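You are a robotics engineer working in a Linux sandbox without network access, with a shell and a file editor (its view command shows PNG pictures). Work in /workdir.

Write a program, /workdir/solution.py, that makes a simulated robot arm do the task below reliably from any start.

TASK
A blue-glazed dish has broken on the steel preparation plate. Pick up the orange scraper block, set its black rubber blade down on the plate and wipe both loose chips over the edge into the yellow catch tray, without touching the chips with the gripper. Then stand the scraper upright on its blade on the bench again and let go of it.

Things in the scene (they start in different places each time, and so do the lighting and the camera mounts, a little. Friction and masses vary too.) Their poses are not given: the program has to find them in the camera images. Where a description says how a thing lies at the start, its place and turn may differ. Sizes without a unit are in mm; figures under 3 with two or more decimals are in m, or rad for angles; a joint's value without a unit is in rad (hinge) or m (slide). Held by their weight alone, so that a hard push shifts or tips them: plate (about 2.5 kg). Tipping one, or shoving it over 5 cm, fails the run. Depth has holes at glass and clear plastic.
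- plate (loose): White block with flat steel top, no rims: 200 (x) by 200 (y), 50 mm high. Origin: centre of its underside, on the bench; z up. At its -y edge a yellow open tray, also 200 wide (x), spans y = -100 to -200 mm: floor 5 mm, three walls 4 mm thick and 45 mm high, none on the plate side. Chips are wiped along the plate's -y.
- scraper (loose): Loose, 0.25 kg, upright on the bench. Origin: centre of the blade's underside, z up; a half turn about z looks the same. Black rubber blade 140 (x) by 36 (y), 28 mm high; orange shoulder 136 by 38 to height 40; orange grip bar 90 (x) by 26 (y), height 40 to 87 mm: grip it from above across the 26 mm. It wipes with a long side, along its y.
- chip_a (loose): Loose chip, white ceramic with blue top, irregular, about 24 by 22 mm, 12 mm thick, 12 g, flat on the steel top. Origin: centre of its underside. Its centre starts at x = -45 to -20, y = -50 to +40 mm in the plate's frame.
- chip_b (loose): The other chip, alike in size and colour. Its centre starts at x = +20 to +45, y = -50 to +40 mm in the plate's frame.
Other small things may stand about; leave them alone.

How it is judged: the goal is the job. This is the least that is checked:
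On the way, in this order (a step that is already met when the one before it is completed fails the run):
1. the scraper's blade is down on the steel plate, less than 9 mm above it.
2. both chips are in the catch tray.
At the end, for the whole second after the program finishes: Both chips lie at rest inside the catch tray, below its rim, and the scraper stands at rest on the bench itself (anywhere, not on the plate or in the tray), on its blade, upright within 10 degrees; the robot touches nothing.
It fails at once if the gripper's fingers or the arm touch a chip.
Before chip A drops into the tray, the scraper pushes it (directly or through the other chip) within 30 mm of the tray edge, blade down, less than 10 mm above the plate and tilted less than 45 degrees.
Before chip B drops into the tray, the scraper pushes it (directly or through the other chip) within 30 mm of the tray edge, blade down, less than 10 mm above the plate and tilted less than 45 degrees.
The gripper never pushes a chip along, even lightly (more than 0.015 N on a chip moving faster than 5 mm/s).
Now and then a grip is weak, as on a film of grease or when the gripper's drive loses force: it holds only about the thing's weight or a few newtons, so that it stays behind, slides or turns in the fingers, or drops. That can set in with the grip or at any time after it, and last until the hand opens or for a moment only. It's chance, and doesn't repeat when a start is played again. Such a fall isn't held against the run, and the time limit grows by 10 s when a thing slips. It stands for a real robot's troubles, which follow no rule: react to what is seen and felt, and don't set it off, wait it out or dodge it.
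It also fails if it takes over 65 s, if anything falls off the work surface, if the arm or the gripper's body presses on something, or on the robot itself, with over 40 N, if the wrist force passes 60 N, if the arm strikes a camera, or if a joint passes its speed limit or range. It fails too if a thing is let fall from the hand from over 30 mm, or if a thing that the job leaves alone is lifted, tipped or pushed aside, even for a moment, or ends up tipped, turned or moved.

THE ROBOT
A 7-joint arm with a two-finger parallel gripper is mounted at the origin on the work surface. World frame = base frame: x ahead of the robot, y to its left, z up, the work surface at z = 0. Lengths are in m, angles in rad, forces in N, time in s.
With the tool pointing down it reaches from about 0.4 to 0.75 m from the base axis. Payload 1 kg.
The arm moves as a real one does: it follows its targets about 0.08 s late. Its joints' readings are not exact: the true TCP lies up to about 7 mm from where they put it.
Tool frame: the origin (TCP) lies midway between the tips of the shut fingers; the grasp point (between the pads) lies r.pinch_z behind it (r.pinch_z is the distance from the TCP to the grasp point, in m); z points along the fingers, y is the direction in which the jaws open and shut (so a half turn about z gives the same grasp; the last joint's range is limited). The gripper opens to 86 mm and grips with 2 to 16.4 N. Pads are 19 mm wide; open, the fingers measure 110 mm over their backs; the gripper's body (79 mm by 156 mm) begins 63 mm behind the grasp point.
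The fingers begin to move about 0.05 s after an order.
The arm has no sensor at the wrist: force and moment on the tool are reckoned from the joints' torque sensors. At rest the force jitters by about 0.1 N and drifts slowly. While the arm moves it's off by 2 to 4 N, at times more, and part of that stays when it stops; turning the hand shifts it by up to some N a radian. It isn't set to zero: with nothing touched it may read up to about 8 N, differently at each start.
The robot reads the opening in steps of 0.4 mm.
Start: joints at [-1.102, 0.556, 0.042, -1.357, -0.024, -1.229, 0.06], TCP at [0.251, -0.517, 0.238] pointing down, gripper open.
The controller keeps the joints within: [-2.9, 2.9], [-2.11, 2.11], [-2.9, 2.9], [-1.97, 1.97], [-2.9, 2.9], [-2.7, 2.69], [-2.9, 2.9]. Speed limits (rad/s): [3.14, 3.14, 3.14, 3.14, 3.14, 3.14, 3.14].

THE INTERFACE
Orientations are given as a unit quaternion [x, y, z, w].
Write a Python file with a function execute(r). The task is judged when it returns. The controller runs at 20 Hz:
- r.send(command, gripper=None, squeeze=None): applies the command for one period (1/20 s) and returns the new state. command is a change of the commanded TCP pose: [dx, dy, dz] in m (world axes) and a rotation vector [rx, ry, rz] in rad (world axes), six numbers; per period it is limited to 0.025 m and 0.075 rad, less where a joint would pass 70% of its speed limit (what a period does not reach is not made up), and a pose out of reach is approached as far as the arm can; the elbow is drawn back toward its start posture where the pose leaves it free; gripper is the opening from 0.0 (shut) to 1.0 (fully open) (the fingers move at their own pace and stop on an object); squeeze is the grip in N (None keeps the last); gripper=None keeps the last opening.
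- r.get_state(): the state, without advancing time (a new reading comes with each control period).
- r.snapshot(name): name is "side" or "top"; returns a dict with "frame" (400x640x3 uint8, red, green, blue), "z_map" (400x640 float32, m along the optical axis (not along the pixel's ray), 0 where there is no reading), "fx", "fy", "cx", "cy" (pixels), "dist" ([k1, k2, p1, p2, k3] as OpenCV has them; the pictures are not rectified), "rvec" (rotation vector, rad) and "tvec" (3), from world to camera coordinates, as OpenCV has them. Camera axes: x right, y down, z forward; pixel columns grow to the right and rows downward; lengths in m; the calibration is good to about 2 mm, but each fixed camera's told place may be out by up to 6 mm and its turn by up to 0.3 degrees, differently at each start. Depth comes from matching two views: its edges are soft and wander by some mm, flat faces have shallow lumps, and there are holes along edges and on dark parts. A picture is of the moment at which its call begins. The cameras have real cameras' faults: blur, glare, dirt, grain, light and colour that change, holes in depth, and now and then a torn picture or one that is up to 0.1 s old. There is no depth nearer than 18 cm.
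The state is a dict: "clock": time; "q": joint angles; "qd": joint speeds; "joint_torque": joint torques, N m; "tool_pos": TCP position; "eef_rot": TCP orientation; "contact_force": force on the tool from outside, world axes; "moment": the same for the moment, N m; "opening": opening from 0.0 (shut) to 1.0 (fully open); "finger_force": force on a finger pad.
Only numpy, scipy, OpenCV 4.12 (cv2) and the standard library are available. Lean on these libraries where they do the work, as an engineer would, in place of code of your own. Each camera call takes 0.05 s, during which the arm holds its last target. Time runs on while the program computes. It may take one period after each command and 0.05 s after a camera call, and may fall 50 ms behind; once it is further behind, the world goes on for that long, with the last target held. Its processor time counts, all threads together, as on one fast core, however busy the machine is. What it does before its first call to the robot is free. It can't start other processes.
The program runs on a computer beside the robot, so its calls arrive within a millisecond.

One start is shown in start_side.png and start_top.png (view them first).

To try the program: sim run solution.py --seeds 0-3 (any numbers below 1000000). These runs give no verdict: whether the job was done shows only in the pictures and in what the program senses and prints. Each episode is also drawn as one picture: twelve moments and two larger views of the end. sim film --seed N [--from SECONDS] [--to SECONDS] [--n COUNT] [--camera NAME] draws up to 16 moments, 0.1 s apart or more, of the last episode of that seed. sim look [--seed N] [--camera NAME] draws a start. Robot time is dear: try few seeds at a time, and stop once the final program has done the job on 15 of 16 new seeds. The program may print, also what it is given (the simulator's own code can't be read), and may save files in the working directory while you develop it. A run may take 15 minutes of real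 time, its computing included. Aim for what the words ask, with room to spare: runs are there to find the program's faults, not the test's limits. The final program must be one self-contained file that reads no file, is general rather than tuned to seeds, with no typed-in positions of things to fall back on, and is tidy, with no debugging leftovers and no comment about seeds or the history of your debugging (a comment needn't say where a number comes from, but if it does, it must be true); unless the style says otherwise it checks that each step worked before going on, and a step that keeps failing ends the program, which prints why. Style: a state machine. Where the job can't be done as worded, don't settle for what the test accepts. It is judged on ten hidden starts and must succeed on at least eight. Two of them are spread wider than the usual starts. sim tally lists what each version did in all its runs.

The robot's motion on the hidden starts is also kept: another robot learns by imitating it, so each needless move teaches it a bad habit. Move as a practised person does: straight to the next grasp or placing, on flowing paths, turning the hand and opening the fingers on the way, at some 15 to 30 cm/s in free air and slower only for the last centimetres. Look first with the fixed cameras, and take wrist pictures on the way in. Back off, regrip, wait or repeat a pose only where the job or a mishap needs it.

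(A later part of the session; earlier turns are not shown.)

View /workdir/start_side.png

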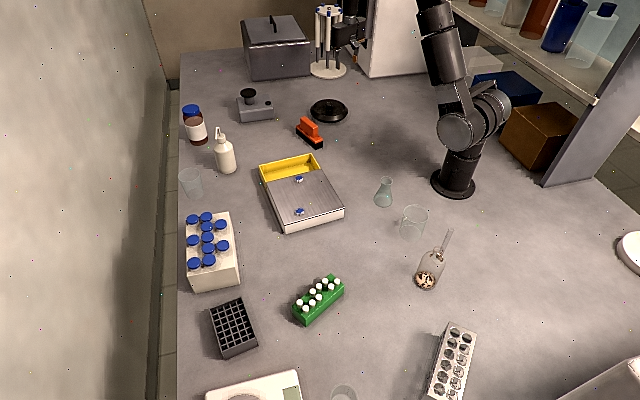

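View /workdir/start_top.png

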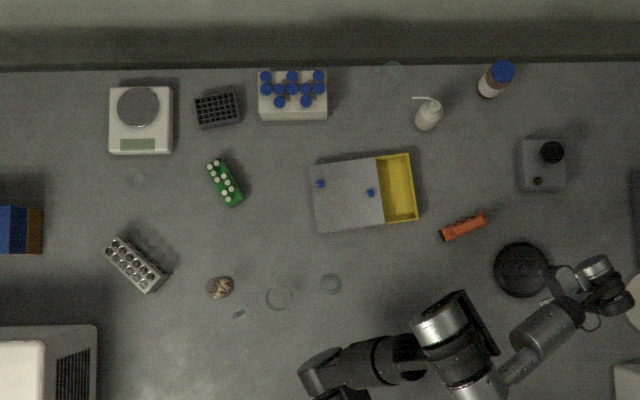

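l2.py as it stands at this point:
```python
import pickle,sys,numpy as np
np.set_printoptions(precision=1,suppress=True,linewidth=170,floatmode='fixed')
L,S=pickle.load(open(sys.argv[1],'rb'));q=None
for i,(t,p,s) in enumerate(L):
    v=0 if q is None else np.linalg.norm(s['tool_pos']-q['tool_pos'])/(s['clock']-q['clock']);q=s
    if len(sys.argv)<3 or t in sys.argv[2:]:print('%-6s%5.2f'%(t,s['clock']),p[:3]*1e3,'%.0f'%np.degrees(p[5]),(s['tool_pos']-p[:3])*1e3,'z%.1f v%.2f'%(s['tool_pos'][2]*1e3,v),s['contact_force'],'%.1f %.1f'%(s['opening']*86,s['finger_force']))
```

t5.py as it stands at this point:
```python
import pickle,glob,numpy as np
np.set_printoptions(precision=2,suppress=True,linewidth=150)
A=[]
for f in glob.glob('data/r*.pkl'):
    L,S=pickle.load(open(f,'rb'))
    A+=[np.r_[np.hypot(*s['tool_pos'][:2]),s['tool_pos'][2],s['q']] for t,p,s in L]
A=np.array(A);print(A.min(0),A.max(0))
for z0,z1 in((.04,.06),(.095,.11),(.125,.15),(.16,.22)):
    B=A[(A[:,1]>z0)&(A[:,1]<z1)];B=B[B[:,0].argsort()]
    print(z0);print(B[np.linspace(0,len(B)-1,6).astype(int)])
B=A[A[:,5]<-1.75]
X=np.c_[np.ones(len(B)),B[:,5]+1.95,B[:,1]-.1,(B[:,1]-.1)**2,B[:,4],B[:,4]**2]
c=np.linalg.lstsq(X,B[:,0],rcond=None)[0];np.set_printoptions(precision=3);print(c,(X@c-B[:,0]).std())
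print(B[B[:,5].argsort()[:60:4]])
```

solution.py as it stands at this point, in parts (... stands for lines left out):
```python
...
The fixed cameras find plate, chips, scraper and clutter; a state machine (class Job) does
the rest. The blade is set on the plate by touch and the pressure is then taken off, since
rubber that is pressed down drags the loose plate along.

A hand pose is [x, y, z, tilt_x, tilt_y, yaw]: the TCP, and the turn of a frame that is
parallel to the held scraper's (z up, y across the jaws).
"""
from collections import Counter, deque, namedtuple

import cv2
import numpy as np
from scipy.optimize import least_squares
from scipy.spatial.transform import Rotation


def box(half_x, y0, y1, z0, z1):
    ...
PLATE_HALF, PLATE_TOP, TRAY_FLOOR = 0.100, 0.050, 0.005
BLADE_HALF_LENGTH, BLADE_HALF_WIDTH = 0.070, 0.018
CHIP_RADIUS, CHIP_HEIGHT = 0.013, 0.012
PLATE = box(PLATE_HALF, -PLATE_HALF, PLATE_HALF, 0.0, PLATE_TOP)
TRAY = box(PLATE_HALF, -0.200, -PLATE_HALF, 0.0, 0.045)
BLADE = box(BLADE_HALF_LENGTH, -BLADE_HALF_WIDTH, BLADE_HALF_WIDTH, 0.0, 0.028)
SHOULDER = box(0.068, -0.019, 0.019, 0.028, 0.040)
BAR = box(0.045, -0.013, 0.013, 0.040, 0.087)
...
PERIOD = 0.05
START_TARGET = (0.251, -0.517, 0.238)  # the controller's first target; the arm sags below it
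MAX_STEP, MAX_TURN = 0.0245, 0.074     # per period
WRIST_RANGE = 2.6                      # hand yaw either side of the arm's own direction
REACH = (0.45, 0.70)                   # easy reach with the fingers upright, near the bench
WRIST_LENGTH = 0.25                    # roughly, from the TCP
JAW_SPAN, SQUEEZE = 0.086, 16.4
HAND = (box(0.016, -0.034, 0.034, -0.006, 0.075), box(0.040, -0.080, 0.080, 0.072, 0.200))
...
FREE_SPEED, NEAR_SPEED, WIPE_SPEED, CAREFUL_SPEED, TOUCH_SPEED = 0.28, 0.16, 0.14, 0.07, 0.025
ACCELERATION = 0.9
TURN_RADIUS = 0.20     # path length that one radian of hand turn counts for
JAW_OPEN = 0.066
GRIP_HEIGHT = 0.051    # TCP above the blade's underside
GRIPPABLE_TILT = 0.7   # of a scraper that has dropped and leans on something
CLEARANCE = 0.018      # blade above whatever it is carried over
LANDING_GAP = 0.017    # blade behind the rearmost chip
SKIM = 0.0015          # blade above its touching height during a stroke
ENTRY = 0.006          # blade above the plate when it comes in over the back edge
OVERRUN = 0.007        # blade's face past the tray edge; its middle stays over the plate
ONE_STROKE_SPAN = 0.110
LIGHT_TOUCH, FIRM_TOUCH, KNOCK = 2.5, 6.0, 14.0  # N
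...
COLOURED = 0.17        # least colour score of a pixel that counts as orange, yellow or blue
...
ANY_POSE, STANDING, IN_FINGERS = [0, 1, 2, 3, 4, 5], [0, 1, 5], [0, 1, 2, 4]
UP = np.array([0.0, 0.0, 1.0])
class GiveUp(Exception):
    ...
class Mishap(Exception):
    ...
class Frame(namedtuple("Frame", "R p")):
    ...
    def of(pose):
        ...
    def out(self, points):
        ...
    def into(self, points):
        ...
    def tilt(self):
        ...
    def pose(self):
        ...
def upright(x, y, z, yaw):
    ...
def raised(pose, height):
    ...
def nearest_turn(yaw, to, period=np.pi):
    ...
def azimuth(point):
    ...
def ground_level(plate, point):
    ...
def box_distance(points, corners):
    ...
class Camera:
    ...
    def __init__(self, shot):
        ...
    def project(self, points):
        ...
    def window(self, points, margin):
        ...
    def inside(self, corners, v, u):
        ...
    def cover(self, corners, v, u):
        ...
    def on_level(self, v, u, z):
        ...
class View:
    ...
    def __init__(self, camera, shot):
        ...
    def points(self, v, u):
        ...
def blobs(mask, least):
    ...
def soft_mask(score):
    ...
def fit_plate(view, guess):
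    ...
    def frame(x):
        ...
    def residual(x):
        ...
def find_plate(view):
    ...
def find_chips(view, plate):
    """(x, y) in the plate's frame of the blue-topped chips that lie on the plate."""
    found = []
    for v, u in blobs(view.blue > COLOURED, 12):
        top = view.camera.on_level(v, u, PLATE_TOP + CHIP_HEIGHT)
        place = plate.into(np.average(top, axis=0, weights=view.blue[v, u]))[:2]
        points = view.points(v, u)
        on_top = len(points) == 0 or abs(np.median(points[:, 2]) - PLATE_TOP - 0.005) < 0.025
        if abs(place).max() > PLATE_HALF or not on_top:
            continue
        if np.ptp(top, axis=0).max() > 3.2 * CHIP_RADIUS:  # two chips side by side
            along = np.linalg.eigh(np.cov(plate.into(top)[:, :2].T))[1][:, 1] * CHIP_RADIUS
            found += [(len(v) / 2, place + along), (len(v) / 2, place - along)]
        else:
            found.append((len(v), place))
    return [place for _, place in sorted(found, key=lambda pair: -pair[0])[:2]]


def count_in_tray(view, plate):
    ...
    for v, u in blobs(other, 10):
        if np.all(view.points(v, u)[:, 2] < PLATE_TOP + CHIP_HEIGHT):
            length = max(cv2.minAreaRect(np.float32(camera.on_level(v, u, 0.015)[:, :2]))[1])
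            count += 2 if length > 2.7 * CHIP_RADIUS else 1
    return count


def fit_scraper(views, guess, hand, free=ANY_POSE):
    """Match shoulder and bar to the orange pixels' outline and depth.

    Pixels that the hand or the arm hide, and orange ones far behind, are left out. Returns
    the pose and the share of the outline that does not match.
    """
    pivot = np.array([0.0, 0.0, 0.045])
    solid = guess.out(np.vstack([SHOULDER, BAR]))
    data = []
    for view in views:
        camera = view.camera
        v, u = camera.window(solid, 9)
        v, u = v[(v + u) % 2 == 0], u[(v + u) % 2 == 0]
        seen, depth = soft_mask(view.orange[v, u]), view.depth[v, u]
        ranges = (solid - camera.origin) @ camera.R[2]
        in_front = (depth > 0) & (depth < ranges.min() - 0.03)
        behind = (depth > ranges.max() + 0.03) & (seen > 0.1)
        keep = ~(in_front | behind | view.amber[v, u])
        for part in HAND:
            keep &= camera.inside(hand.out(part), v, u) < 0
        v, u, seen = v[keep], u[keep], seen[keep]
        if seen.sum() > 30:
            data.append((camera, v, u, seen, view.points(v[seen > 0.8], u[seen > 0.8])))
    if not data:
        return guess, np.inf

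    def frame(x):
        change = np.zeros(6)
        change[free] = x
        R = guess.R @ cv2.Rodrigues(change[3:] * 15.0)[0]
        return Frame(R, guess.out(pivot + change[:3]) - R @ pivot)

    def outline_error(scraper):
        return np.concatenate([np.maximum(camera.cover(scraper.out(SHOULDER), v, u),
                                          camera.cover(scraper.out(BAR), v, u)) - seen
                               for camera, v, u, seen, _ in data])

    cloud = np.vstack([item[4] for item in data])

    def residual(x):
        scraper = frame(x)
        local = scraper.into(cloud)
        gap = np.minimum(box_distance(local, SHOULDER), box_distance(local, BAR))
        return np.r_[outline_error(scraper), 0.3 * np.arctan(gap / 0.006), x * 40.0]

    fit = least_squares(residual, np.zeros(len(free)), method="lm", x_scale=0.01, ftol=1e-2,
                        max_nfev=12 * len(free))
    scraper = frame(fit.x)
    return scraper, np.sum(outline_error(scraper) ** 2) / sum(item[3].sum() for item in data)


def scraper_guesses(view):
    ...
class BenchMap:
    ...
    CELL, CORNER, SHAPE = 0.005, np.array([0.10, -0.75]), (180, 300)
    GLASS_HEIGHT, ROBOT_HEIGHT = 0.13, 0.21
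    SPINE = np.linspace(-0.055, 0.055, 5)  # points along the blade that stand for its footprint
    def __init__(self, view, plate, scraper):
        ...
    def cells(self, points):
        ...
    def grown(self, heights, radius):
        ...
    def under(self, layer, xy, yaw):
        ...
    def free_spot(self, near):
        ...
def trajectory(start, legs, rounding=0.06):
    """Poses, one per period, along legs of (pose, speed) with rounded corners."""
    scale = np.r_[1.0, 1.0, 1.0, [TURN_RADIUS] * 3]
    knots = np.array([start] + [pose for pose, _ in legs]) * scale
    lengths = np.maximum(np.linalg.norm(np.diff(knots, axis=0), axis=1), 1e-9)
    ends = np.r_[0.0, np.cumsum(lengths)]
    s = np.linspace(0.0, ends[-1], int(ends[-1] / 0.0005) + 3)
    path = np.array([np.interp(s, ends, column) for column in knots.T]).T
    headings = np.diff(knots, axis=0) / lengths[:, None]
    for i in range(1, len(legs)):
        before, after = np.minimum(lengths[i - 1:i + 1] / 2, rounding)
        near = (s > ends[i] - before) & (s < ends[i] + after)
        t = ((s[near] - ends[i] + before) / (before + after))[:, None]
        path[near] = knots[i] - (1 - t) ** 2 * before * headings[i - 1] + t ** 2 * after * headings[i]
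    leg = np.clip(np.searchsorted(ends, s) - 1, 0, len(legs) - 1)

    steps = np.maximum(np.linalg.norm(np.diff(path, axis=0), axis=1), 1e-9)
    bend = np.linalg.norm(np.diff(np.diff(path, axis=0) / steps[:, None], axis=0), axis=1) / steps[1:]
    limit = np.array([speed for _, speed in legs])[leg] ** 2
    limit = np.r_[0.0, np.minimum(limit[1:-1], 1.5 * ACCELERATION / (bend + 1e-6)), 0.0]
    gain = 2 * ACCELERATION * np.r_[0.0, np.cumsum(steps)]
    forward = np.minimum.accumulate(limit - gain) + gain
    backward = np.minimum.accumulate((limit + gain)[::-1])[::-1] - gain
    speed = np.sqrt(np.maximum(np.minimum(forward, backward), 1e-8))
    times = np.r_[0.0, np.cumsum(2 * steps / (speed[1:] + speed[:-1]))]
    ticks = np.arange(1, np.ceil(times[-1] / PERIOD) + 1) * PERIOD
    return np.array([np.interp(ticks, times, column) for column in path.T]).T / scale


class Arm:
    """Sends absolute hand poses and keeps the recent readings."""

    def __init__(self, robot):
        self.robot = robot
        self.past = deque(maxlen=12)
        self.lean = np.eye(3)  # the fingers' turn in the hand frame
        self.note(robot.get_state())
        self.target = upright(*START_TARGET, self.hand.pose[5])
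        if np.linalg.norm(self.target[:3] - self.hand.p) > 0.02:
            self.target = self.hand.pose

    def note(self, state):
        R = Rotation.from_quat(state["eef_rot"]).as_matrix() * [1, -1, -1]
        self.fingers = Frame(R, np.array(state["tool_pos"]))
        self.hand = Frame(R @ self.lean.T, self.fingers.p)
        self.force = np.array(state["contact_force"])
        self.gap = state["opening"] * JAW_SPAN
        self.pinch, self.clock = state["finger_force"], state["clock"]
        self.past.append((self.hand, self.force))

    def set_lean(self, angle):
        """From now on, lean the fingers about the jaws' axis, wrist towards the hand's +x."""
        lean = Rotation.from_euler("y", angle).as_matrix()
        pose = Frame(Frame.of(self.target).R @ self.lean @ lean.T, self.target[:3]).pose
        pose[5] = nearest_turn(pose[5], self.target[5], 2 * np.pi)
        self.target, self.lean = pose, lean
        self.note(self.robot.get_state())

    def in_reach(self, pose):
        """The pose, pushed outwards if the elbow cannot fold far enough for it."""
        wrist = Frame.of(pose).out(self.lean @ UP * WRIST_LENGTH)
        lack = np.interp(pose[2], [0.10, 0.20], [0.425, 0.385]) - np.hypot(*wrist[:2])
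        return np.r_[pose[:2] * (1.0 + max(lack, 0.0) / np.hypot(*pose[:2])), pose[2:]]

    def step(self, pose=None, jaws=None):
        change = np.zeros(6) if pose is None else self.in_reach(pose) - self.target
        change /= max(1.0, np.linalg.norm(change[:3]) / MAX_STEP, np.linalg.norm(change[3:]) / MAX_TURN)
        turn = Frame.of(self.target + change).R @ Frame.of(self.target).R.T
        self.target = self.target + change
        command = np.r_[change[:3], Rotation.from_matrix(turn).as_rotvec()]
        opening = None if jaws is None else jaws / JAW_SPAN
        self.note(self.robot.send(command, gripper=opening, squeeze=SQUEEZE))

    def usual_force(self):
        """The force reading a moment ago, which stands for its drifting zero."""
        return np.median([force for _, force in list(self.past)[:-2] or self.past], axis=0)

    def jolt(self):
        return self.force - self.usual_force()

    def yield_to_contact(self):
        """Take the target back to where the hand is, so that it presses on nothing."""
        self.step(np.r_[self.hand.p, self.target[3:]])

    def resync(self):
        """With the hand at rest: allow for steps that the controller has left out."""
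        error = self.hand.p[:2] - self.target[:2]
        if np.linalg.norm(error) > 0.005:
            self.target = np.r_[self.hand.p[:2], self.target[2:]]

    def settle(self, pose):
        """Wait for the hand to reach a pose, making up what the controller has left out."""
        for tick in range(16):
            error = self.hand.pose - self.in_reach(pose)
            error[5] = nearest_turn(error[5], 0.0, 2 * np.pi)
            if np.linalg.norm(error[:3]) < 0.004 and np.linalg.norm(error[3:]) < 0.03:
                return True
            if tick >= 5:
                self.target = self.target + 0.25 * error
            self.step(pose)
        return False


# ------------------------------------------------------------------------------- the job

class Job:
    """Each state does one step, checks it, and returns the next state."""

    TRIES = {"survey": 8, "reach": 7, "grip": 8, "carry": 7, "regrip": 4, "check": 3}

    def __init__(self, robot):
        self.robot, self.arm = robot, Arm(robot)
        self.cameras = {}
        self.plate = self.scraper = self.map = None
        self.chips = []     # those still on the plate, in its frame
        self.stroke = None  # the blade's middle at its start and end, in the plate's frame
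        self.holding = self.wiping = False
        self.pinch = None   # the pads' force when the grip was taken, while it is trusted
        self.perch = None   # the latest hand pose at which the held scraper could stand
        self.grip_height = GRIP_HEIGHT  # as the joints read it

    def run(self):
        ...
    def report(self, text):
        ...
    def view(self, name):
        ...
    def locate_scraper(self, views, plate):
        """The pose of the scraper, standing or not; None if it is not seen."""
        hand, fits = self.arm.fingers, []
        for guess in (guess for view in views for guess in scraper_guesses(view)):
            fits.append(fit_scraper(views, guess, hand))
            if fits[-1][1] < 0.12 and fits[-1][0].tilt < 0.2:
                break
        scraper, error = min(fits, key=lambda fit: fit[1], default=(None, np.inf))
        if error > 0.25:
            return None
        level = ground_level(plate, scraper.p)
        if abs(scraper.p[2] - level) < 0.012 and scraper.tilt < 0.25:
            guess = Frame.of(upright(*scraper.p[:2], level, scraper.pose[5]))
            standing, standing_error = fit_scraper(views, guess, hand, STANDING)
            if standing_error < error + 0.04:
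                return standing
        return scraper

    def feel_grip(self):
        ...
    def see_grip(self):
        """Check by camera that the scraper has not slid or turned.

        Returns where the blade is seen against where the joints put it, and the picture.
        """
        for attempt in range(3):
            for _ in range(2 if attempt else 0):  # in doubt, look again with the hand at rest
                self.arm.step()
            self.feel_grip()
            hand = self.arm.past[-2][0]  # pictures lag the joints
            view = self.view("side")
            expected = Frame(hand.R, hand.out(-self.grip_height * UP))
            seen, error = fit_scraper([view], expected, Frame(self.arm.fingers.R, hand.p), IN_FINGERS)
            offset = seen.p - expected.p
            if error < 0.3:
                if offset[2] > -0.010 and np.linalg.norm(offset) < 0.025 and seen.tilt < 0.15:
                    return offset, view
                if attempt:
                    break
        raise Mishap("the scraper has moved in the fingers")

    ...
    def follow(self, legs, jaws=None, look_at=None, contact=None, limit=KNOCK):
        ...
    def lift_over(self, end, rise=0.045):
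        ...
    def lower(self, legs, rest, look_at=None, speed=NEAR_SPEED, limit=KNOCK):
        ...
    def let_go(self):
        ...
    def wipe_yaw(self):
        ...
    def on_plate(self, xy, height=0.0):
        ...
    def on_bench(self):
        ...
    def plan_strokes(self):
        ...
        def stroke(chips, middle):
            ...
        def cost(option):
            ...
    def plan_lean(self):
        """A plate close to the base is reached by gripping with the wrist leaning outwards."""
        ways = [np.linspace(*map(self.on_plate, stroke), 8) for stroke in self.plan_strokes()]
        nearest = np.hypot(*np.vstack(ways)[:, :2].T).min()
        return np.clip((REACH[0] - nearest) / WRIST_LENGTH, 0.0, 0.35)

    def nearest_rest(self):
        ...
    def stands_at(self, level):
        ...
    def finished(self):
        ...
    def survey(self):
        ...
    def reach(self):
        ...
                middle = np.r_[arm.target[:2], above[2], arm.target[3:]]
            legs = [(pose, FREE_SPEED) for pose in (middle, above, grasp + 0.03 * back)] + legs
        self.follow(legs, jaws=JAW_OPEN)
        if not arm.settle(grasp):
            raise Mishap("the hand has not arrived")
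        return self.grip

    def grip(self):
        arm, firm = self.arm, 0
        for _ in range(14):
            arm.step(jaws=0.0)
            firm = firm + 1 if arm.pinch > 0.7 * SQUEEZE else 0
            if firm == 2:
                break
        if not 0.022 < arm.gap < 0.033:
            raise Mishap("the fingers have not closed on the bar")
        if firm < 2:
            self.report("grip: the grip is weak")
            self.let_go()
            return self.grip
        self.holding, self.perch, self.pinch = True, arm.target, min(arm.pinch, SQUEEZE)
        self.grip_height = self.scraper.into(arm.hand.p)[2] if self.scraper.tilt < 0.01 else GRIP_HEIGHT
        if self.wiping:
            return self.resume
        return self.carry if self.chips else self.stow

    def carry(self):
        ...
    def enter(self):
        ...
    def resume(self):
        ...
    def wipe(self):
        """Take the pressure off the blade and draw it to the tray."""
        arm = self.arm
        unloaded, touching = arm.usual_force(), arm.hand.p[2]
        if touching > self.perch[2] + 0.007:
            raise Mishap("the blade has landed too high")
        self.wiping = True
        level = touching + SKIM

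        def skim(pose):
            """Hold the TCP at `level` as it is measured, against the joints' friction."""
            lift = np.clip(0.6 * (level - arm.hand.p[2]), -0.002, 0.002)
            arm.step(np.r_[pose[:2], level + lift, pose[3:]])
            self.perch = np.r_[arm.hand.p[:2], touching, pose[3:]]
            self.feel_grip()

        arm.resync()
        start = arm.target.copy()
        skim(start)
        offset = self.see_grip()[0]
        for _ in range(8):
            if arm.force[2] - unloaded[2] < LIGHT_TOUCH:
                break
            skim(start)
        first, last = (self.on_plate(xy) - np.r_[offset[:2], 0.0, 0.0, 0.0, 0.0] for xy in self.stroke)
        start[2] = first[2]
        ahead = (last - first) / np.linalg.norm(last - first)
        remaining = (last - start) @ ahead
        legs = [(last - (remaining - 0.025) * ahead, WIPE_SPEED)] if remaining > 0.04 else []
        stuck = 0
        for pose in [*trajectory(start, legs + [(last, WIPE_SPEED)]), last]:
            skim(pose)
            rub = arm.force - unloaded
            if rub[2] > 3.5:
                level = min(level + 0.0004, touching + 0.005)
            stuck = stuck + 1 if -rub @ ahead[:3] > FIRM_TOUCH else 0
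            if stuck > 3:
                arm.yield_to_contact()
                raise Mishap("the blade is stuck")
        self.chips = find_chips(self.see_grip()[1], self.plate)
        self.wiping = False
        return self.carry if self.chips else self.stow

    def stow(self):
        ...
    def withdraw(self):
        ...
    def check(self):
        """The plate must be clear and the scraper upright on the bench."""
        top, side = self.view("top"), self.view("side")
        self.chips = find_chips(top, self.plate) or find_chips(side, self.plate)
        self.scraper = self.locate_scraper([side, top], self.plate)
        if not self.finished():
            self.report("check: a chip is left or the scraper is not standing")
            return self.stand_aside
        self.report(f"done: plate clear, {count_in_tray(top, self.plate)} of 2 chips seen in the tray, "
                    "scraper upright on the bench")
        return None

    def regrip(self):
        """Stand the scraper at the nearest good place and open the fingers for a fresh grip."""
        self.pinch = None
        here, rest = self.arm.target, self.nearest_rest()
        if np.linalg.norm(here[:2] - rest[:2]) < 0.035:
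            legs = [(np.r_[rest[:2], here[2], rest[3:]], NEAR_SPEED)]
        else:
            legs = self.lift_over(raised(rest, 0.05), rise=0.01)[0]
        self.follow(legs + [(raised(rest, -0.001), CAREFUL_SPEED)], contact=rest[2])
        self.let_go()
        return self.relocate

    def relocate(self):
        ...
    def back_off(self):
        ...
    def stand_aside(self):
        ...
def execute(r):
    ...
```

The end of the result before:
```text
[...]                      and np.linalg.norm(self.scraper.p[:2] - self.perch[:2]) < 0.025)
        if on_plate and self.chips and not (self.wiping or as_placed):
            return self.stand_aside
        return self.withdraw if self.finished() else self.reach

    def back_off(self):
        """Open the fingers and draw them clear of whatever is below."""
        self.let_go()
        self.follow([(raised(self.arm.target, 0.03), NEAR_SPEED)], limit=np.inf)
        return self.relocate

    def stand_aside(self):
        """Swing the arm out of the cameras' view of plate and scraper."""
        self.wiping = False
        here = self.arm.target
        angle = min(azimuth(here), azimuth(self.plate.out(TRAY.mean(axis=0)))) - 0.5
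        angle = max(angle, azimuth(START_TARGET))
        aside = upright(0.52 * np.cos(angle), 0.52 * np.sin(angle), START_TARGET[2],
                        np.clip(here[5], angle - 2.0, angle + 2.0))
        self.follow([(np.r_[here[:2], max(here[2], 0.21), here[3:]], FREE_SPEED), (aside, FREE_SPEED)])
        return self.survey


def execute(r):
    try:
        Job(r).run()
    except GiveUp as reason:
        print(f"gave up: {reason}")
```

```bash
cd /workdir; cat ed0.py - > ed.py <<'E'
a=s.index("    found = []\n    for v, u in blobs(view.blue");b=s.index("        if np.ptp(top, axis=0)")
s=s[:a]+'''    camera, found = view.camera, []
    steel = np.median(view.blue[tuple(camera.window(plate.out(PLATE * [0.6, 0.6, 1]), 0))])
    for v, u in blobs(view.blue > COLOURED + max(steel, 0.0), 12):
        backdrop = plate.into(camera.on_level(v, u, PLATE_TOP).mean(axis=0))
        if abs(backdrop[:2]).max() > PLATE_HALF - 0.002:
            continue
        top = camera.on_level(v, u, PLATE_TOP + CHIP_HEIGHT)
        place = plate.into(np.average(top, axis=0, weights=view.blue[v, u]))[:2]
        heights = view.points(v, u)[:, 2]
        if len(heights) and abs(np.median(heights) - PLATE_TOP - CHIP_HEIGHT / 2) > 0.025:
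            continue
'''+s[b:]
rep('''        hand, fits = self.arm.fingers, []
        for guess in (guess for view in views for guess in scraper_guesses(view)):
''','''        hand, fits = self.arm.fingers, []
        last_place = [] if self.perch is None else [Frame.of(raised(self.perch, -self.grip_height))]
        for guess in chain(last_place, *map(scraper_guesses, views)):
''')
rep("import Counter, deque, namedtuple\n","import Counter, deque, namedtuple\nfrom itertools import chain\n")
rep('''        raise Mishap("the scraper has moved in the fingers")
''','''        self.alarms += 1
        if self.alarms <= 2:
            raise Mishap("the scraper has moved in the fingers")
        self.report("fresh grips look no better to the side camera; going by feel")
        return np.zeros(3), view
''')
rep('''        self.grip_height = GRIP_HEIGHT  #''','''        self.alarms = 0     # how often the side camera has found fault with the grip
        self.grip_height = GRIP_HEIGHT  #''')
rep('''"reach": 7, "grip": 8, "carry": 7, "regrip": 4,''','''"reach": 8, "grip": 10, "carry": 8, "regrip": 6,''')
rep('''        self.chips = find_chips(self.see_grip()[1], self.plate)
''','''        spared = [chip for chip in self.chips if abs(chip[0] - self.stroke[0, 0]) > BLADE_HALF_LENGTH]
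        self.chips = find_chips(self.see_grip()[1], self.plate) or spared
''')
rep("raised(rest, -0.001), CAREFUL","raised(rest, -0.003), CAREFUL")
rep('''        self.chips = find_chips(top, self.plate) or find_chips(side, self.plate)
        self.scraper = self.locate''','''        self.chips = find_chips(top, self.plate) or find_chips(side, self.plate)
        self.scraper = self.locate''')
rep('''        for stroke in self.plan_strokes()]''','''        for stroke in self.plan_strokes()]''') if 0 else None
rep('''    def grip(self):
''','''    def grip(self):
        """Close on the bar; the opening and the pads' force show whether it is held."""
''')
save()
E
python3 ed.py
cat > t6.py <<'E'
from solution import *
import pickle,glob
for f in sorted(glob.glob('data/r*.pkl')):
    L,S=pickle.load(open(f,'rb'));C={n:Camera(next(o for m,s,o in S if m==n)) for n in('top','side')}
    pl={'top':find_plate(View(C['top'],S[0][2]))};pl['side']=fit_plate(View(C['side'],S[1][2]),pl['top']) or pl['top']
    print(f,''.join(n[0]+str(len(find_chips(View(C[n],o),pl[n])))+' ' for n,s,o in S),count_in_tray(View(C['top'],[o for n,s,o in S if n=='top'][-1]),pl['top']))
E
python3 t6.py
(cat solution.py harness.py inj.py; echo "PLAN={51:('carry',38,'drop'),63:('carry',30,'weak'),52:('stow',16,'weak'),61:('enter',6,'weak'),62:('enter',6,'weak'),58:('carry',17,'drop')}") > dev.py; sim run dev.py --seeds 0-3,5
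```

```text
data/r440_71.pkl t2 s2 s2 s2 s1 s1 s0 s0 s0 t0 s0 s0  2
data/r462_61.pkl t2 s2 s2 s0 s0 s0 s0 t0 s0 s0  2
data/r512_103.pkl t2 s2 s2 s1 s1 s1 s0 s0 s0 t0 s0 s0  2
data/r519_-73.pkl t2 s2 s2 s1 s0 s0 t0 s0 s0  2
data/r521_84.pkl t2 s2 s2 s0 s0 s0 t0 s0 s0  2
data/r523_-54.pkl t2 s2 s2 s0 s0 s0 s0 s0 t0 s0 t0 s0 s0  2
data/r559_27.pkl t2 s2 s2 t2 s2 s1 s0 s0 t0 s0 s0  2
data/r571_84.pkl t2 s2 s2 s1 s0 s0 t0 s0 s0  2
data/r576_10.pkl t2 s2 s2 s0 s0 s0 t0 s0 s0  1
data/r579_40.pkl t2 s2 s2 s0 s0 s0 s0 t0 t0 s0 s0 t0 t0 s0 s0  2
data/r592_40.pkl t2 s2 s2 s1 s0 s0 t0 s0 s0  2
data/r597_54.pkl t2 s2 s2 t2 s2 s0 s0 s0 t0 s0 s0  2
data/r613_153.pkl t2 s2 s2 s1 s1 s0 s0 t0 s0 s0  2
data/r615_-43.pkl t2 s2 s2 s2 t2 t2 s2 s2  0
data/r615_-8.pkl t2 s2 s2 t2 s2 s1 s0 s0 t0 s0 s0  2
data/r621_34.pkl t2 s2 s2 s0 s0 s0 s0 t0 s0 s0  2
data/r627_21.pkl t2 s2 s2 s0 t1 t2 s0 s0 s0 s0 t1 t2 s0 s0 s0 s0 s0 s0 s0 t0 s0 t0 s0 s0  2
seed 0: ran (10.84 s, 1.44 s of it while the program computed)
  peaks (forces smoothed over 0.04 s; joint_speed as a share of its limit): {'wrist_N': 15.12, 'joint_speed': 0.2}
  printed:
       plate [ 0.513  0.103 -0.341] scraper [ 0.425 -0.245  0.     0.     0.     2.105] chips [-70.  40.  31. -16.]
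       look 2.92 [ 3.   1.8 -4.8] tilt 1.9 err 0.03
       INJECT ('carry', 38, 'drop') 4.4167 [0.507 0.125 0.134]
      4.7 s  carry: the grip has gone weak
      7.7 s  survey: the scraper has fallen over; the jaws cannot span it as it lies
       plate [ 0.513  0.103 -0.341] scraper [ 0.516  0.163  0.068 -0.726  0.363  2.712] chips [-70.  40.  31. -16.]
      8.0 s  survey: the scraper has fallen over; the jaws cannot span it as it lies
       plate [ 0.513  0.103 -0.341] scraper [ 0.516  0.163  0.068 -0.726  0.363  2.712] chips [-70.  40.  31. -16.]
      8.2 s  survey: the scraper has fallen over; the jaws cannot span it as it lies
       plate [ 0.513  0.103 -0.341] scraper [ 0.516  0.163  0.068 -0.726  0.363  2.712] chips [-70.  40.  31. -16.]
      8.5 s  survey: the scraper has fallen over; the jaws cannot span it as it lies
       plate [ 0.513  0.103 -0.341] scraper [ 0.516  0.163  0.068 -0.726  0.363  2.712] chips [-70.  40.  31. -16.]
      8.7 s  survey: the scraper has fallen over; the jaws cannot span it as it lies
       plate [ 0.513  0.103 -0.341] scraper [ 0.516  0.163  0.068 -0.726  0.363  2.712] chips [-70.  40.  31. -16.]
      9.0 s  survey: the scraper has fallen over; the jaws cannot span it as it lies
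       plate [ 0.513  0.103 -0.341] scraper [ 0.516  0.163  0.068 -0.726  0.363  2.712] chips [-70.  40.  31. -16.]
      9.3 s  survey: the scraper has fallen over; the jaws cannot span it as it lies
       plate [ 0.513  0.103 -0.341] scraper [ 0.516  0.163  0.068 -0.726  0.363  2.712] chips [-70.  40.  31. -16.]
    gave up the step 'survey' keeps failing
       plate moved [-0.6  0.4  0. ] 512_103
seed 1: ran (15.11 s, 0.16 s of it while the program computed)
  peaks (forces smoothed over 0.04 s; joint_speed as a share of its limit): {'wrist_N': 15.24, 'joint_speed': 0.3}
  printed:
       plate [0.627 0.021 0.318] scraper [ 0.435 -0.336  0.     0.     0.     1.044] chips [-59.   0.  24.  13.]
       look 3.56 [ 9.2  2.8 -0.3] tilt 7.5 err 0.05
       INJECT ('carry', 30, 'weak') 4.6583 [ 0.534 -0.078  0.135]
      4.7 s  carry: the grip has gone weak
       look 7.71 [8.5 0.2 5.1] tilt 1.8 err 0.07
       look 9.36 [ 5.3  0.  -0.9] tilt 0.7 err 0.06
       look 10.96 [ 2.4 -2.5 -2.3] tilt 0.3 err 0.07
       look 11.36 [ 1.5 -0.4 -6.2] tilt 0.2 err 0.07
     13.8 s  done: plate clear, 2 of 2 chips seen in the tray, scraper upright on the bench
       plate moved [-0.1 -0.1  0. ] 627_21
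seed 2: ran (12.27 s, 0.28 s of it while the program computed)
  peaks (forces smoothed over 0.04 s; joint_speed as a share of its limit): {'wrist_N': 12.52, 'joint_speed': 0.22}
  printed:
       plate [ 0.524 -0.055 -0.281] scraper [ 0.496 -0.417  0.     0.     0.    -3.118] chips [ 36. -63. -30. -56.]
       look 3.02 [ 6.1 -5.6  8.1] tilt 0.9 err 0.02
       look 5.03 [ 5.7  0.2 -1.3] tilt 0.3 err 0.05
       look 6.28 [ 3.8 -0.3 -2.7] tilt 0.3 err 0.06
       look 6.67 [ 6.6 -2.5  5.3] tilt 0.1 err 0.04
       INJECT ('stow', 16, 'weak') 7.075 [ 0.471 -0.231  0.134]
      7.1 s  stow: the grip has gone weak
       plate [ 0.524 -0.055 -0.283] scraper [ 0.46  -0.31   0.     0.     0.     2.867] chips []
     10.9 s  done: plate clear, 2 of 2 chips seen in the tray, scraper upright on the bench
       plate moved [-1.9 -0.2  0. ] 523_-54
seed 3: ran (15.88 s, 0.23 s of it while the program computed)
  peaks (forces smoothed over 0.04 s; joint_speed as a share of its limit): {'wrist_N': 6.93, 'joint_speed': 0.3}
  printed:
       plate [ 0.615 -0.043  0.058] scraper [ 0.458 -0.357  0.     0.     0.     1.415] chips [-19.  67.  44. -59.]
       look 2.80 [ 3.7 -2.3  2.1] tilt 4.3 err 0.03
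       look 5.20 [ 6.9 -3.6 -5.7] tilt 1.6 err 0.02
       INJECT ('enter', 6, 'weak') 5.45 [0.611 0.063 0.106]
      5.5 s  enter: the grip has gone weak
       look 8.43 [ 4.3 -1.2  9.5] tilt 0.2 err 0.03
       look 9.08 [-5.1  1.6 -8.3] tilt 0.1 err 0.02
       look 9.88 [-0.5 -1.6  0.3] tilt 0.1 err 0.02
       look 11.78 [-0.3 -4.6 -0.8] tilt 0.4 err 0.26
       look 12.18 [ 2.1 -4.4  9.3] tilt 0.6 err 0.03
     14.5 s  done: plate clear, 2 of 2 chips seen in the tray, scraper upright on the bench
       plate moved [-0.9 -0.6  0. ] 615_-43
seed 5: ran (19.93 s, 0.33 s of it while the program computed)
  peaks (forces smoothed over 0.04 s; joint_speed as a share of its limit): {'wrist_N': 7.62, 'joint_speed': 0.28}
  printed:
       plate [ 0.577  0.01  -0.153] scraper [0.46  0.296 0.    0.    0.    2.589] chips [-47.  42. -46. -22.]
       look 4.76 [4.  1.3 5.5] tilt 1.3 err 0.06
       INJECT ('carry', 17, 'drop') 5.2083 [0.512 0.209 0.117]
      5.5 s  carry: the grip has gone weak
      5.6 s  regrip: the scraper has left the fingers
       plate [ 0.577  0.01  -0.153] scraper [0.567 0.164 0.    0.    0.    3.025] chips [-46.  42. -46. -22.]
       look 12.57 [ 3.6 -0.2 -2.8] tilt 1.8 err 0.07
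       look 13.72 [-1.4  1.5 -2. ] tilt 0.2 err 0.05
       look 15.68 [-2.5 -1.3 -4.7] tilt 0.7 err 0.05
       look 16.07 [ 0.7 -0.8  2.7] tilt 0.5 err 0.12
     18.5 s  done: plate clear, 1 of 2 chips seen in the tray, scraper upright on the bench
       plate moved [-0.9 -1.2  0. ] 576_10
seed 0 drawn, picture: /workdir/pics/film_39_0.png
seed 1 drawn, picture: /workdir/pics/film_39_1.png
seed 2 drawn, picture: /workdir/pics/film_39_2.png
seed 3 drawn, picture: /workdir/pics/film_39_3.png
seed 5 drawn, picture: /workdir/pics/film_39_5.png
5 run
```

```bash
cd /workdir; cat > t7.py <<'E'
from solution import *
import pickle,sys
rows=[]
for f,t0,t1 in (('512_103',4.5,7.7),('523_-54',7,9.6),('615_-43',11.7,12),('627_21',3.5,3.6)):
    L,S=pickle.load(open(f'data/r{f}.pkl','rb'));C={n:Camera(next(o for m,s,o in S if m==n)) for n in('top','side')}
    sel=[x for x in S if t0<x[1]['clock']<t1][:4];P=sel[0][1]['tool_pos']-[0,0,.03];row=[]
    for n,s,o in sel:
        c=tuple(map(float,C[n].project(P[None])[0].round()));row.append(cv2.getRectSubPix(o['frame'][...,::-1].copy(),(110,100),c))
        v=View(C[n],o);row.append(np.dstack([cv2.getRectSubPix(a.astype('f4'),(110,100),c) for a in (v.amber*1.,soft_mask(v.orange),soft_mask(v.orange))]).__mul__(255).astype('u1'))
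    row=(row+[row[0]*0]*8)[:8];rows.append(np.hstack(row))
cv2.imwrite('o1.png',cv2.resize(np.vstack(rows),None,fx=2.2,fy=2.2))
E
python3 t7.py; python3 l2.py data/r523_-54.pkl | awk '$2>7.0 && $2<9.2'
```

View /workdir/o1.png

```text
stow   7.03 [ 471.6 -237.1  129.2] -16 [ 2.8 19.1  7.6] z136.8 v0.27 [-0.3  1.2 -3.8] 26.2 16.4
stow   7.08 [ 468.6 -250.4  126.3] -16 [ 2.5 19.5  7.5] z133.8 v0.27 [-0.3  0.9 -5.3] 26.2 16.4
stow   7.12 [ 465.6 -263.7  122.9] -16 [ 2.4 18.4  8.4] z131.3 v0.30 [ 0.2  1.9 -2.9] 26.2 2.0
regrip 7.17 [ 465.6 -263.7  124.1] -16 [-0.9  4.0  4.4] z128.5 v0.30 [-0.6  0.7 -3.0] 26.2 2.0
regrip 7.22 [ 465.6 -263.7  127.3] -16 [-5.6 -6.6 -1.0] z126.3 v0.23 [-1.6 -4.9 -5.8] 26.2 2.0
regrip 7.28 [ 465.4 -264.6  129.7] -16 [-7.1 -5.0 -2.4] z127.4 v0.04 [-3.9 -2.5 -3.9] 27.3 2.0
regrip 7.33 [ 464.6 -268.0  129.7] -16 [-1.1  3.7 -0.2] z129.5 v0.15 [-0.7  2.7 -2.6] 26.6 1.9
regrip 7.38 [ 463.3 -273.4  127.6] -16 [ 4.6 11.0  2.1] z129.7 v0.10 [ 2.8  5.4 -4.0] 27.3 2.0
regrip 7.42 [ 461.7 -280.4  123.8] -16 [ 5.1 13.9  6.2] z130.0 v0.09 [ 1.1  3.9 -3.9] 26.9 2.0
regrip 7.47 [ 459.8 -289.0  118.3] -16 [ 4.2 13.1 11.1] z129.5 v0.20 [-1.3  1.7 -1.8] 26.2 1.9
regrip 7.53 [ 458.0 -296.8  112.5] -16 [ 4.0 10.1 12.4] z124.9 v0.24 [ 1.0 -0.1 -1.0] 26.2 2.0
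regrip 7.58 [ 456.8 -302.2  107.4] -16 [ 2.0  6.5 10.3] z117.7 v0.24 [ 0.9  0.1 -3.1] 26.2 2.0
regrip 7.62 [ 456.1 -305.0  102.9] -16 [-1.3  2.5  7.6] z110.5 v0.21 [-1.2 -0.4 -4.2] 26.2 2.0
regrip 7.67 [ 455.8 -306.5   99.6] -16 [-3.2 -0.6  4.9] z104.5 v0.16 [-0.5 -1.3 -5.6] 26.2 2.0
regrip 7.72 [ 455.6 -307.6   96.3] -16 [-2.7 -1.1  4.1] z100.4 v0.09 [-0.5 -0.6 -5.3] 26.2 2.0
regrip 7.78 [ 455.4 -308.4   92.9] -16 [-0.4 -0.1  4.8] z97.6 v0.07 [-0.7  2.1 -4.0] 26.2 2.0
regrip 7.83 [ 455.2 -309.0   89.4] -16 [2.1 0.4 5.7] z95.1 v0.07 [ 0.1  1.2 -3.4] 26.2 2.0
regrip 7.88 [ 455.1 -309.5   86.0] -16 [3.1 0.2 6.3] z92.3 v0.06 [ 0.2  0.7 -3.7] 26.2 2.0
regrip 7.92 [ 455.1 -309.8   82.5] -16 [ 3.3 -0.8  6.7] z89.2 v0.07 [-0.1  0.1 -3.5] 26.2 2.0
regrip 7.97 [ 455.0 -309.9   79.0] -16 [ 3.3 -1.5  6.8] z85.8 v0.07 [ 0.4 -0.4 -2.6] 26.2 2.0
regrip 8.03 [ 455.0 -310.0   75.5] -16 [ 2.7 -1.1  6.4] z81.9 v0.08 [ 0.5  0.2 -2.8] 26.2 2.0
regrip 8.07 [ 455.0 -310.0   72.0] -16 [ 2.1 -0.3  5.8] z77.8 v0.08 [-0.4  1.7 -1.8] 26.2 2.0
regrip 8.12 [ 455.0 -310.0   68.5] -16 [ 1.7 -0.1  5.5] z73.9 v0.08 [-0.4  1.1 -2.1] 26.2 2.0
regrip 8.18 [ 455.0 -310.0   65.0] -16 [ 1.4 -0.2  5.3] z70.3 v0.07 [-0.5  0.4 -3.5] 26.2 2.0
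regrip 8.22 [ 455.0 -310.0   61.5] -16 [ 1.3 -0.3  5.3] z66.8 v0.07 [-0.6  0.0 -3.7] 26.2 2.0
regrip 8.28 [ 455.0 -310.0   58.0] -16 [ 1.3 -0.1  5.2] z63.2 v0.07 [-0.9  0.9  0.2] 26.2 2.0
regrip 8.32 [ 455.0 -310.0   54.5] -16 [ 2.6 -0.6  5.7] z60.2 v0.07 [ 1.5  0.3 -2.3] 26.2 2.0
regrip 8.38 [ 455.0 -310.0   51.0] -16 [ 2.9 -0.7  6.0] z57.0 v0.06 [ 1.1  0.3 -1.4] 26.2 2.0
regrip 8.43 [ 455.0 -310.0   48.8] -16 [ 2.4 -1.0  5.2] z54.0 v0.06 [2.1 1.6 3.5] 26.2 2.1
regrip 8.47 [ 455.0 -310.0   54.0] -16 [ 2.3 -1.0 -0.2] z53.8 v0.00 [ 0.8  2.8 12.7] 26.2 16.4
regrip 8.53 [ 455.0 -310.0   54.0] -16 [ 2.0  0.1 -2.2] z51.8 v0.05 [-0.1  0.8 -0.8] 30.1 0.0
regrip 8.57 [ 455.0 -310.0   54.0] -16 [-0.4  1.2 -3.7] z50.2 v0.06 [-1.1  0.6 -3.2] 37.3 0.0
regrip 8.62 [ 455.0 -310.0   54.0] -16 [-0.5  0.1 -1.9] z52.0 v0.04 [-1.5 -0.1 -0.1] 45.9 0.0
regrip 8.68 [ 455.0 -310.0   54.0] -16 [ 1.1 -0.6 -1.6] z52.3 v0.04 [ 1.3 -0.4  0.0] 54.9 0.0
stand_aside 8.89 [ 455.0 -310.0   55.1] -16 [-0.9  0.8 -2.8] z52.2 v0.01 [ 0.4  0.7 -1.1] 66.0 0.0
stand_aside 8.94 [ 455.0 -310.0   58.5] -16 [ 0.1  1.2 -5.6] z52.9 v0.02 [ 2.1  0.5 -2.3] 66.0 0.0
stand_aside 8.99 [ 455.0 -310.0   64.1] -16 [-0.9  1.9 -8.9] z55.2 v0.05 [ 1.1  0.9 -0.9] 66.0 0.0
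stand_aside 9.04 [ 455.0 -310.0   72.0] -16 [ -3.1   2.4 -12.5] z59.4 v0.10 [-0.5  0.6 -2.5] 66.0 0.0
stand_aside 9.09 [ 455.0 -310.0   82.1] -16 [ -4.3   2.2 -15.6] z66.6 v0.14 [-0.5  1.4 -1.6] 66.0 0.0
stand_aside 9.14 [ 455.0 -310.0   94.5] -16 [ -3.7   1.6 -18.0] z76.5 v0.20 [-0.6 -1.8 -2.6] 66.0 0.0
stand_aside 9.19 [ 455.0 -310.0  108.4] -16 [ -3.0   1.7 -19.9] z88.5 v0.24 [-0.2 -0.0 -2.0] 66.0 0.0
```

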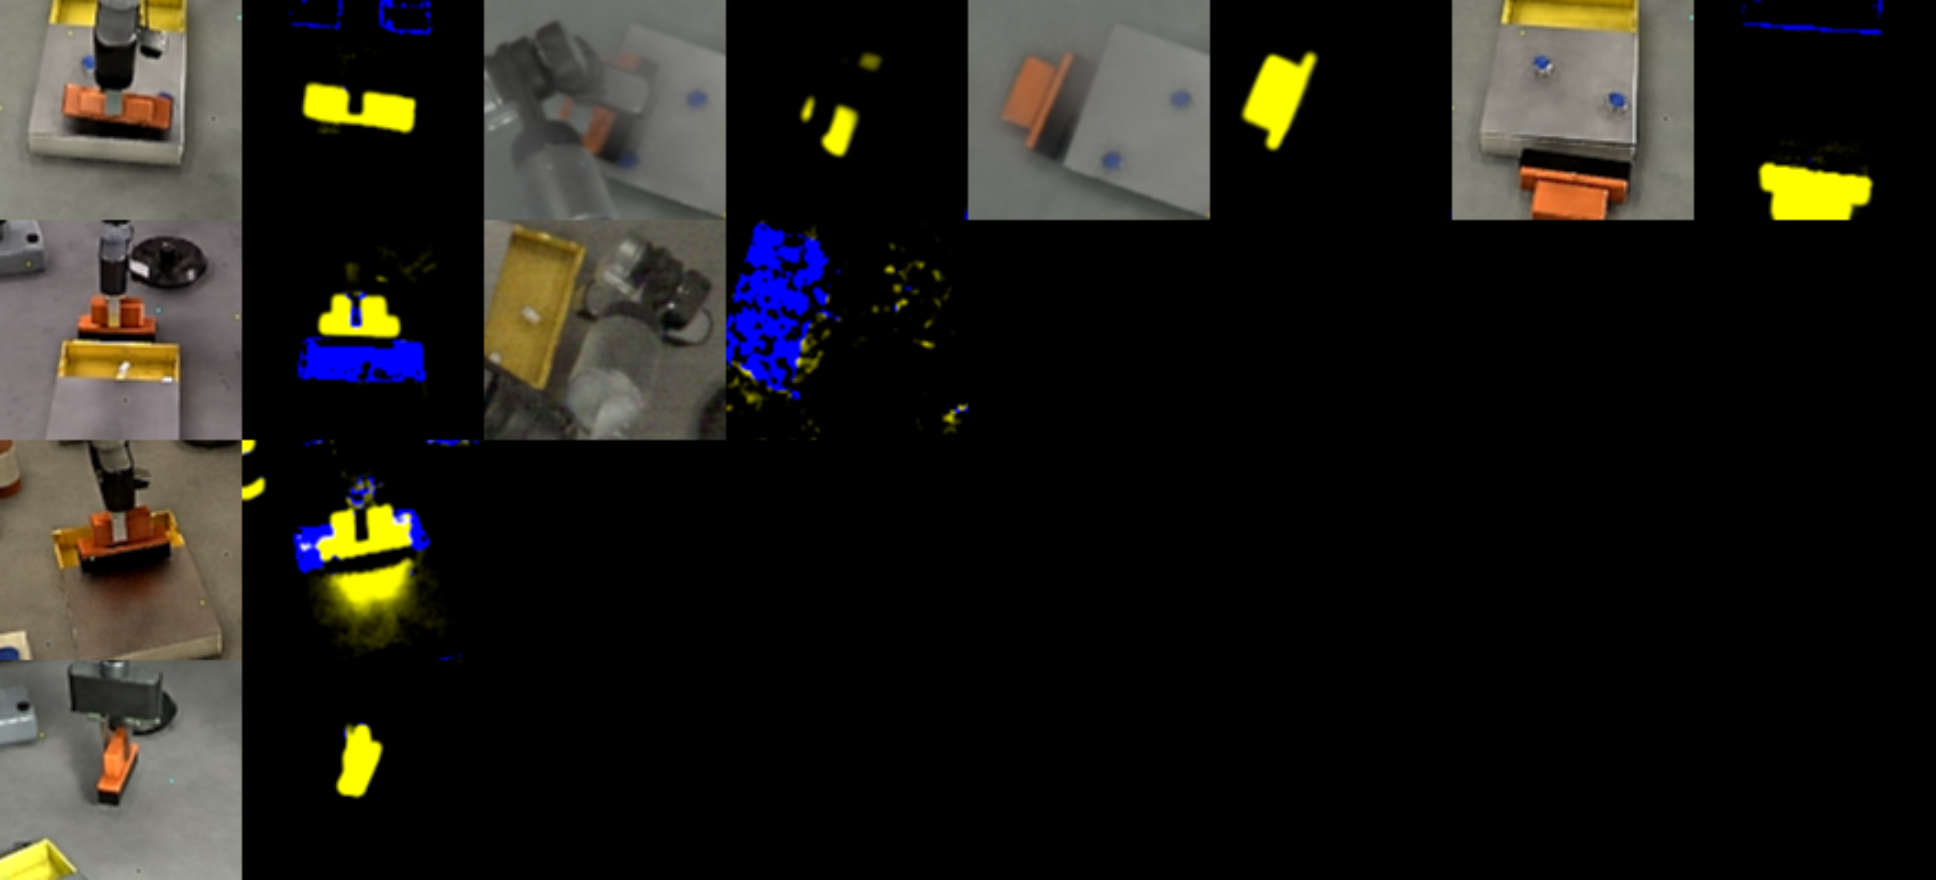

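```bash
cd /workdir; cat ed0.py - > ed.py <<'E'
a=s.index("def fit_scraper(");b=s.index("    if not data:")
s=s[:a]+'''def scraper_pixels(view, guess, hand):
    """Pixels round a guessed pose that can tell on it, and how orange each is.

    Left out are those that the hand or the arm hide, and orange ones that belong to something
    else: far behind, or apart from the scraper like its reflection in the steel.
    """
    camera, solid = view.camera, guess.out(np.vstack([SHOULDER, BAR]))
    v, u = camera.window(solid, 9)
    seen, depth = soft_mask(view.orange[v, u]), view.depth[v, u]
    ranges = (solid - camera.origin) @ camera.R[2]
    _, labels, stats, _ = cv2.connectedComponentsWithStats(np.uint8(seen > 0.5).reshape(np.ptp(v) + 1, -1))
    overlap = np.bincount(labels.ravel(), camera.inside(solid, v, u) > 0, len(stats))
    own = (overlap >= 20)[labels] & (labels > 0)
    own = cv2.dilate(np.uint8(own), np.ones((5, 5))).ravel() > 0
    foreign = (seen > 0.1) & (~own | (depth > ranges.max() + 0.03))
    hidden = (depth > 0) & (depth < ranges.min() - 0.03)
    for part in HAND:
        hidden |= camera.inside(hand.out(part), v, u) > 0
    keep = ~(foreign | hidden | view.amber[v, u]) & ((v + u) % 2 == 0)
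    return v[keep], u[keep], seen[keep]


def fit_scraper(views, guess, hand, free=ANY_POSE):
    """Match shoulder and bar to the orange pixels' outline and depth.

    Returns the pose and the share of the outline that does not match.
    """
    pivot = np.array([0.0, 0.0, 0.045])
    data = []
    for view in views:
        v, u, seen = scraper_pixels(view, guess, hand)
        if seen.sum() > 30:
            data.append((view.camera, v, u, seen, view.points(v[seen > 0.8], u[seen > 0.8])))
'''+s[b:]
rep("seen.tilt < 0.15","seen.tilt < 0.2")
rep('''contact=rest[2])
        self.let_go()
        return self.relocate''','''contact=rest[2])
        self.perch = rest
        self.let_go()
        return self.relocate''')
save()
E
python3 ed.py
cat > t8.py <<'E'
from solution import *
import pickle,glob,time
np.set_printoptions(precision=1,suppress=True,linewidth=200)
for f in sorted(glob.glob('data/r*.pkl')):
    L,S=pickle.load(open(f,'rb'))
    class R:
        k=0
        def get_state(s):return S[s.k][1]
        def snapshot(s,n):return next(o for m,_,o in S[s.k:s.k+2] if m==n)
    r=R();j=Job(r);j.survey();out=[];T=0
    for k,(n,s,o) in enumerate(S[2:-1],2):
        r.k=k;j.arm.note(s)
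        if n=='side' and s['opening']<.4:
            h=j.arm.hand;g=Frame(h.R,h.out(-.051*UP));t=time.time();p,e=fit_scraper([j.view('side')],g,j.arm.fingers,IN_FINGERS);T=max(T,time.time()-t);out.append('%.2f/%.0f'%(e,np.degrees(p.tilt)))
        elif s['opening']>.5 and S[k+1][0]!=n and S[k+1][1]['clock']-s['clock']<.08 and abs(S[k-1][1]['clock']-s['clock'])>.08:
            p=j.locate_scraper([j.view('side'),j.view('top')],j.plate);out.append('None' if p is None else '[z%.0f t%.0f]'%(p.p[2]*1e3,np.degrees(p.tilt)))
    print(f[6:],'%.0fms'%(T*1e3),*out)
E
OMP_NUM_THREADS=1 OPENBLAS_NUM_THREADS=1 python3 t8.py; awk 'length>110' solution.py; python3 -m pyflakes solution.py
```

```text
440_71.pkl 45ms 0.02/1 0.04/1 0.03/1 0.02/0 0.04/0 0.03/0 0.02/0 [z0 t0]
462_61.pkl 33ms 0.02/0 0.02/2 0.02/0 0.01/0 0.01/1 [z0 t0]
512_103.pkl 47ms 0.02/1 [z69 t46] [z19 t86] [z18 t86] [z18 t86] [z18 t86] [z18 t86] [z18 t86] [z19 t86]
519_-73.pkl 39ms 0.02/3 0.03/1 0.02/1 0.03/0 [z0 t0]
521_84.pkl 38ms 0.03/1 0.03/0 0.02/1 0.02/0 [z0 t0]
523_-54.pkl 28ms 0.02/1 0.03/0 0.04/1 0.03/1 [z0 t0] [z0 t0] [z0 t0]
559_27.pkl 49ms [z0 t0] 0.02/1 0.03/0 0.03/0 0.03/0 [z0 t0]
571_84.pkl 40ms 0.03/1 0.02/0 0.02/1 0.02/0 [z0 t0]
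576_10.pkl 65ms 0.05/0 [z70 t122] [z0 t0] 0.04/2 0.04/0 0.04/1 0.08/1 [z0 t0]
579_40.pkl 41ms 0.03/1 0.03/0 0.04/2 0.04/1 [z-6 t54] [z36 t102] [z61 t112] [z58 t111]
592_40.pkl 30ms 0.03/1 0.03/1 0.03/1 0.02/0 [z0 t0]
597_54.pkl 32ms [z0 t0] 0.02/5 0.03/1 0.03/1 0.03/0 [z0 t0]
613_153.pkl 56ms 0.02/1 0.03/0 0.03/0 0.02/1 0.02/0 [z0 t0]
615_-43.pkl 31ms 0.04/2 0.02/1 [z70 t99] 0.02/0 0.02/0 0.02/0 0.02/1 0.02/1 [z0 t0]
615_-8.pkl 34ms [z0 t0] 0.03/0 0.05/0 0.02/1 0.02/1 [z0 t0]
621_34.pkl 54ms 0.03/1 0.04/2 0.03/1 0.03/0 0.02/1 [z0 t0]
627_21.pkl 55ms 0.04/5 [z0 t0] 0.06/1 0.06/1 0.06/0 0.06/0 [z0 t0]
```

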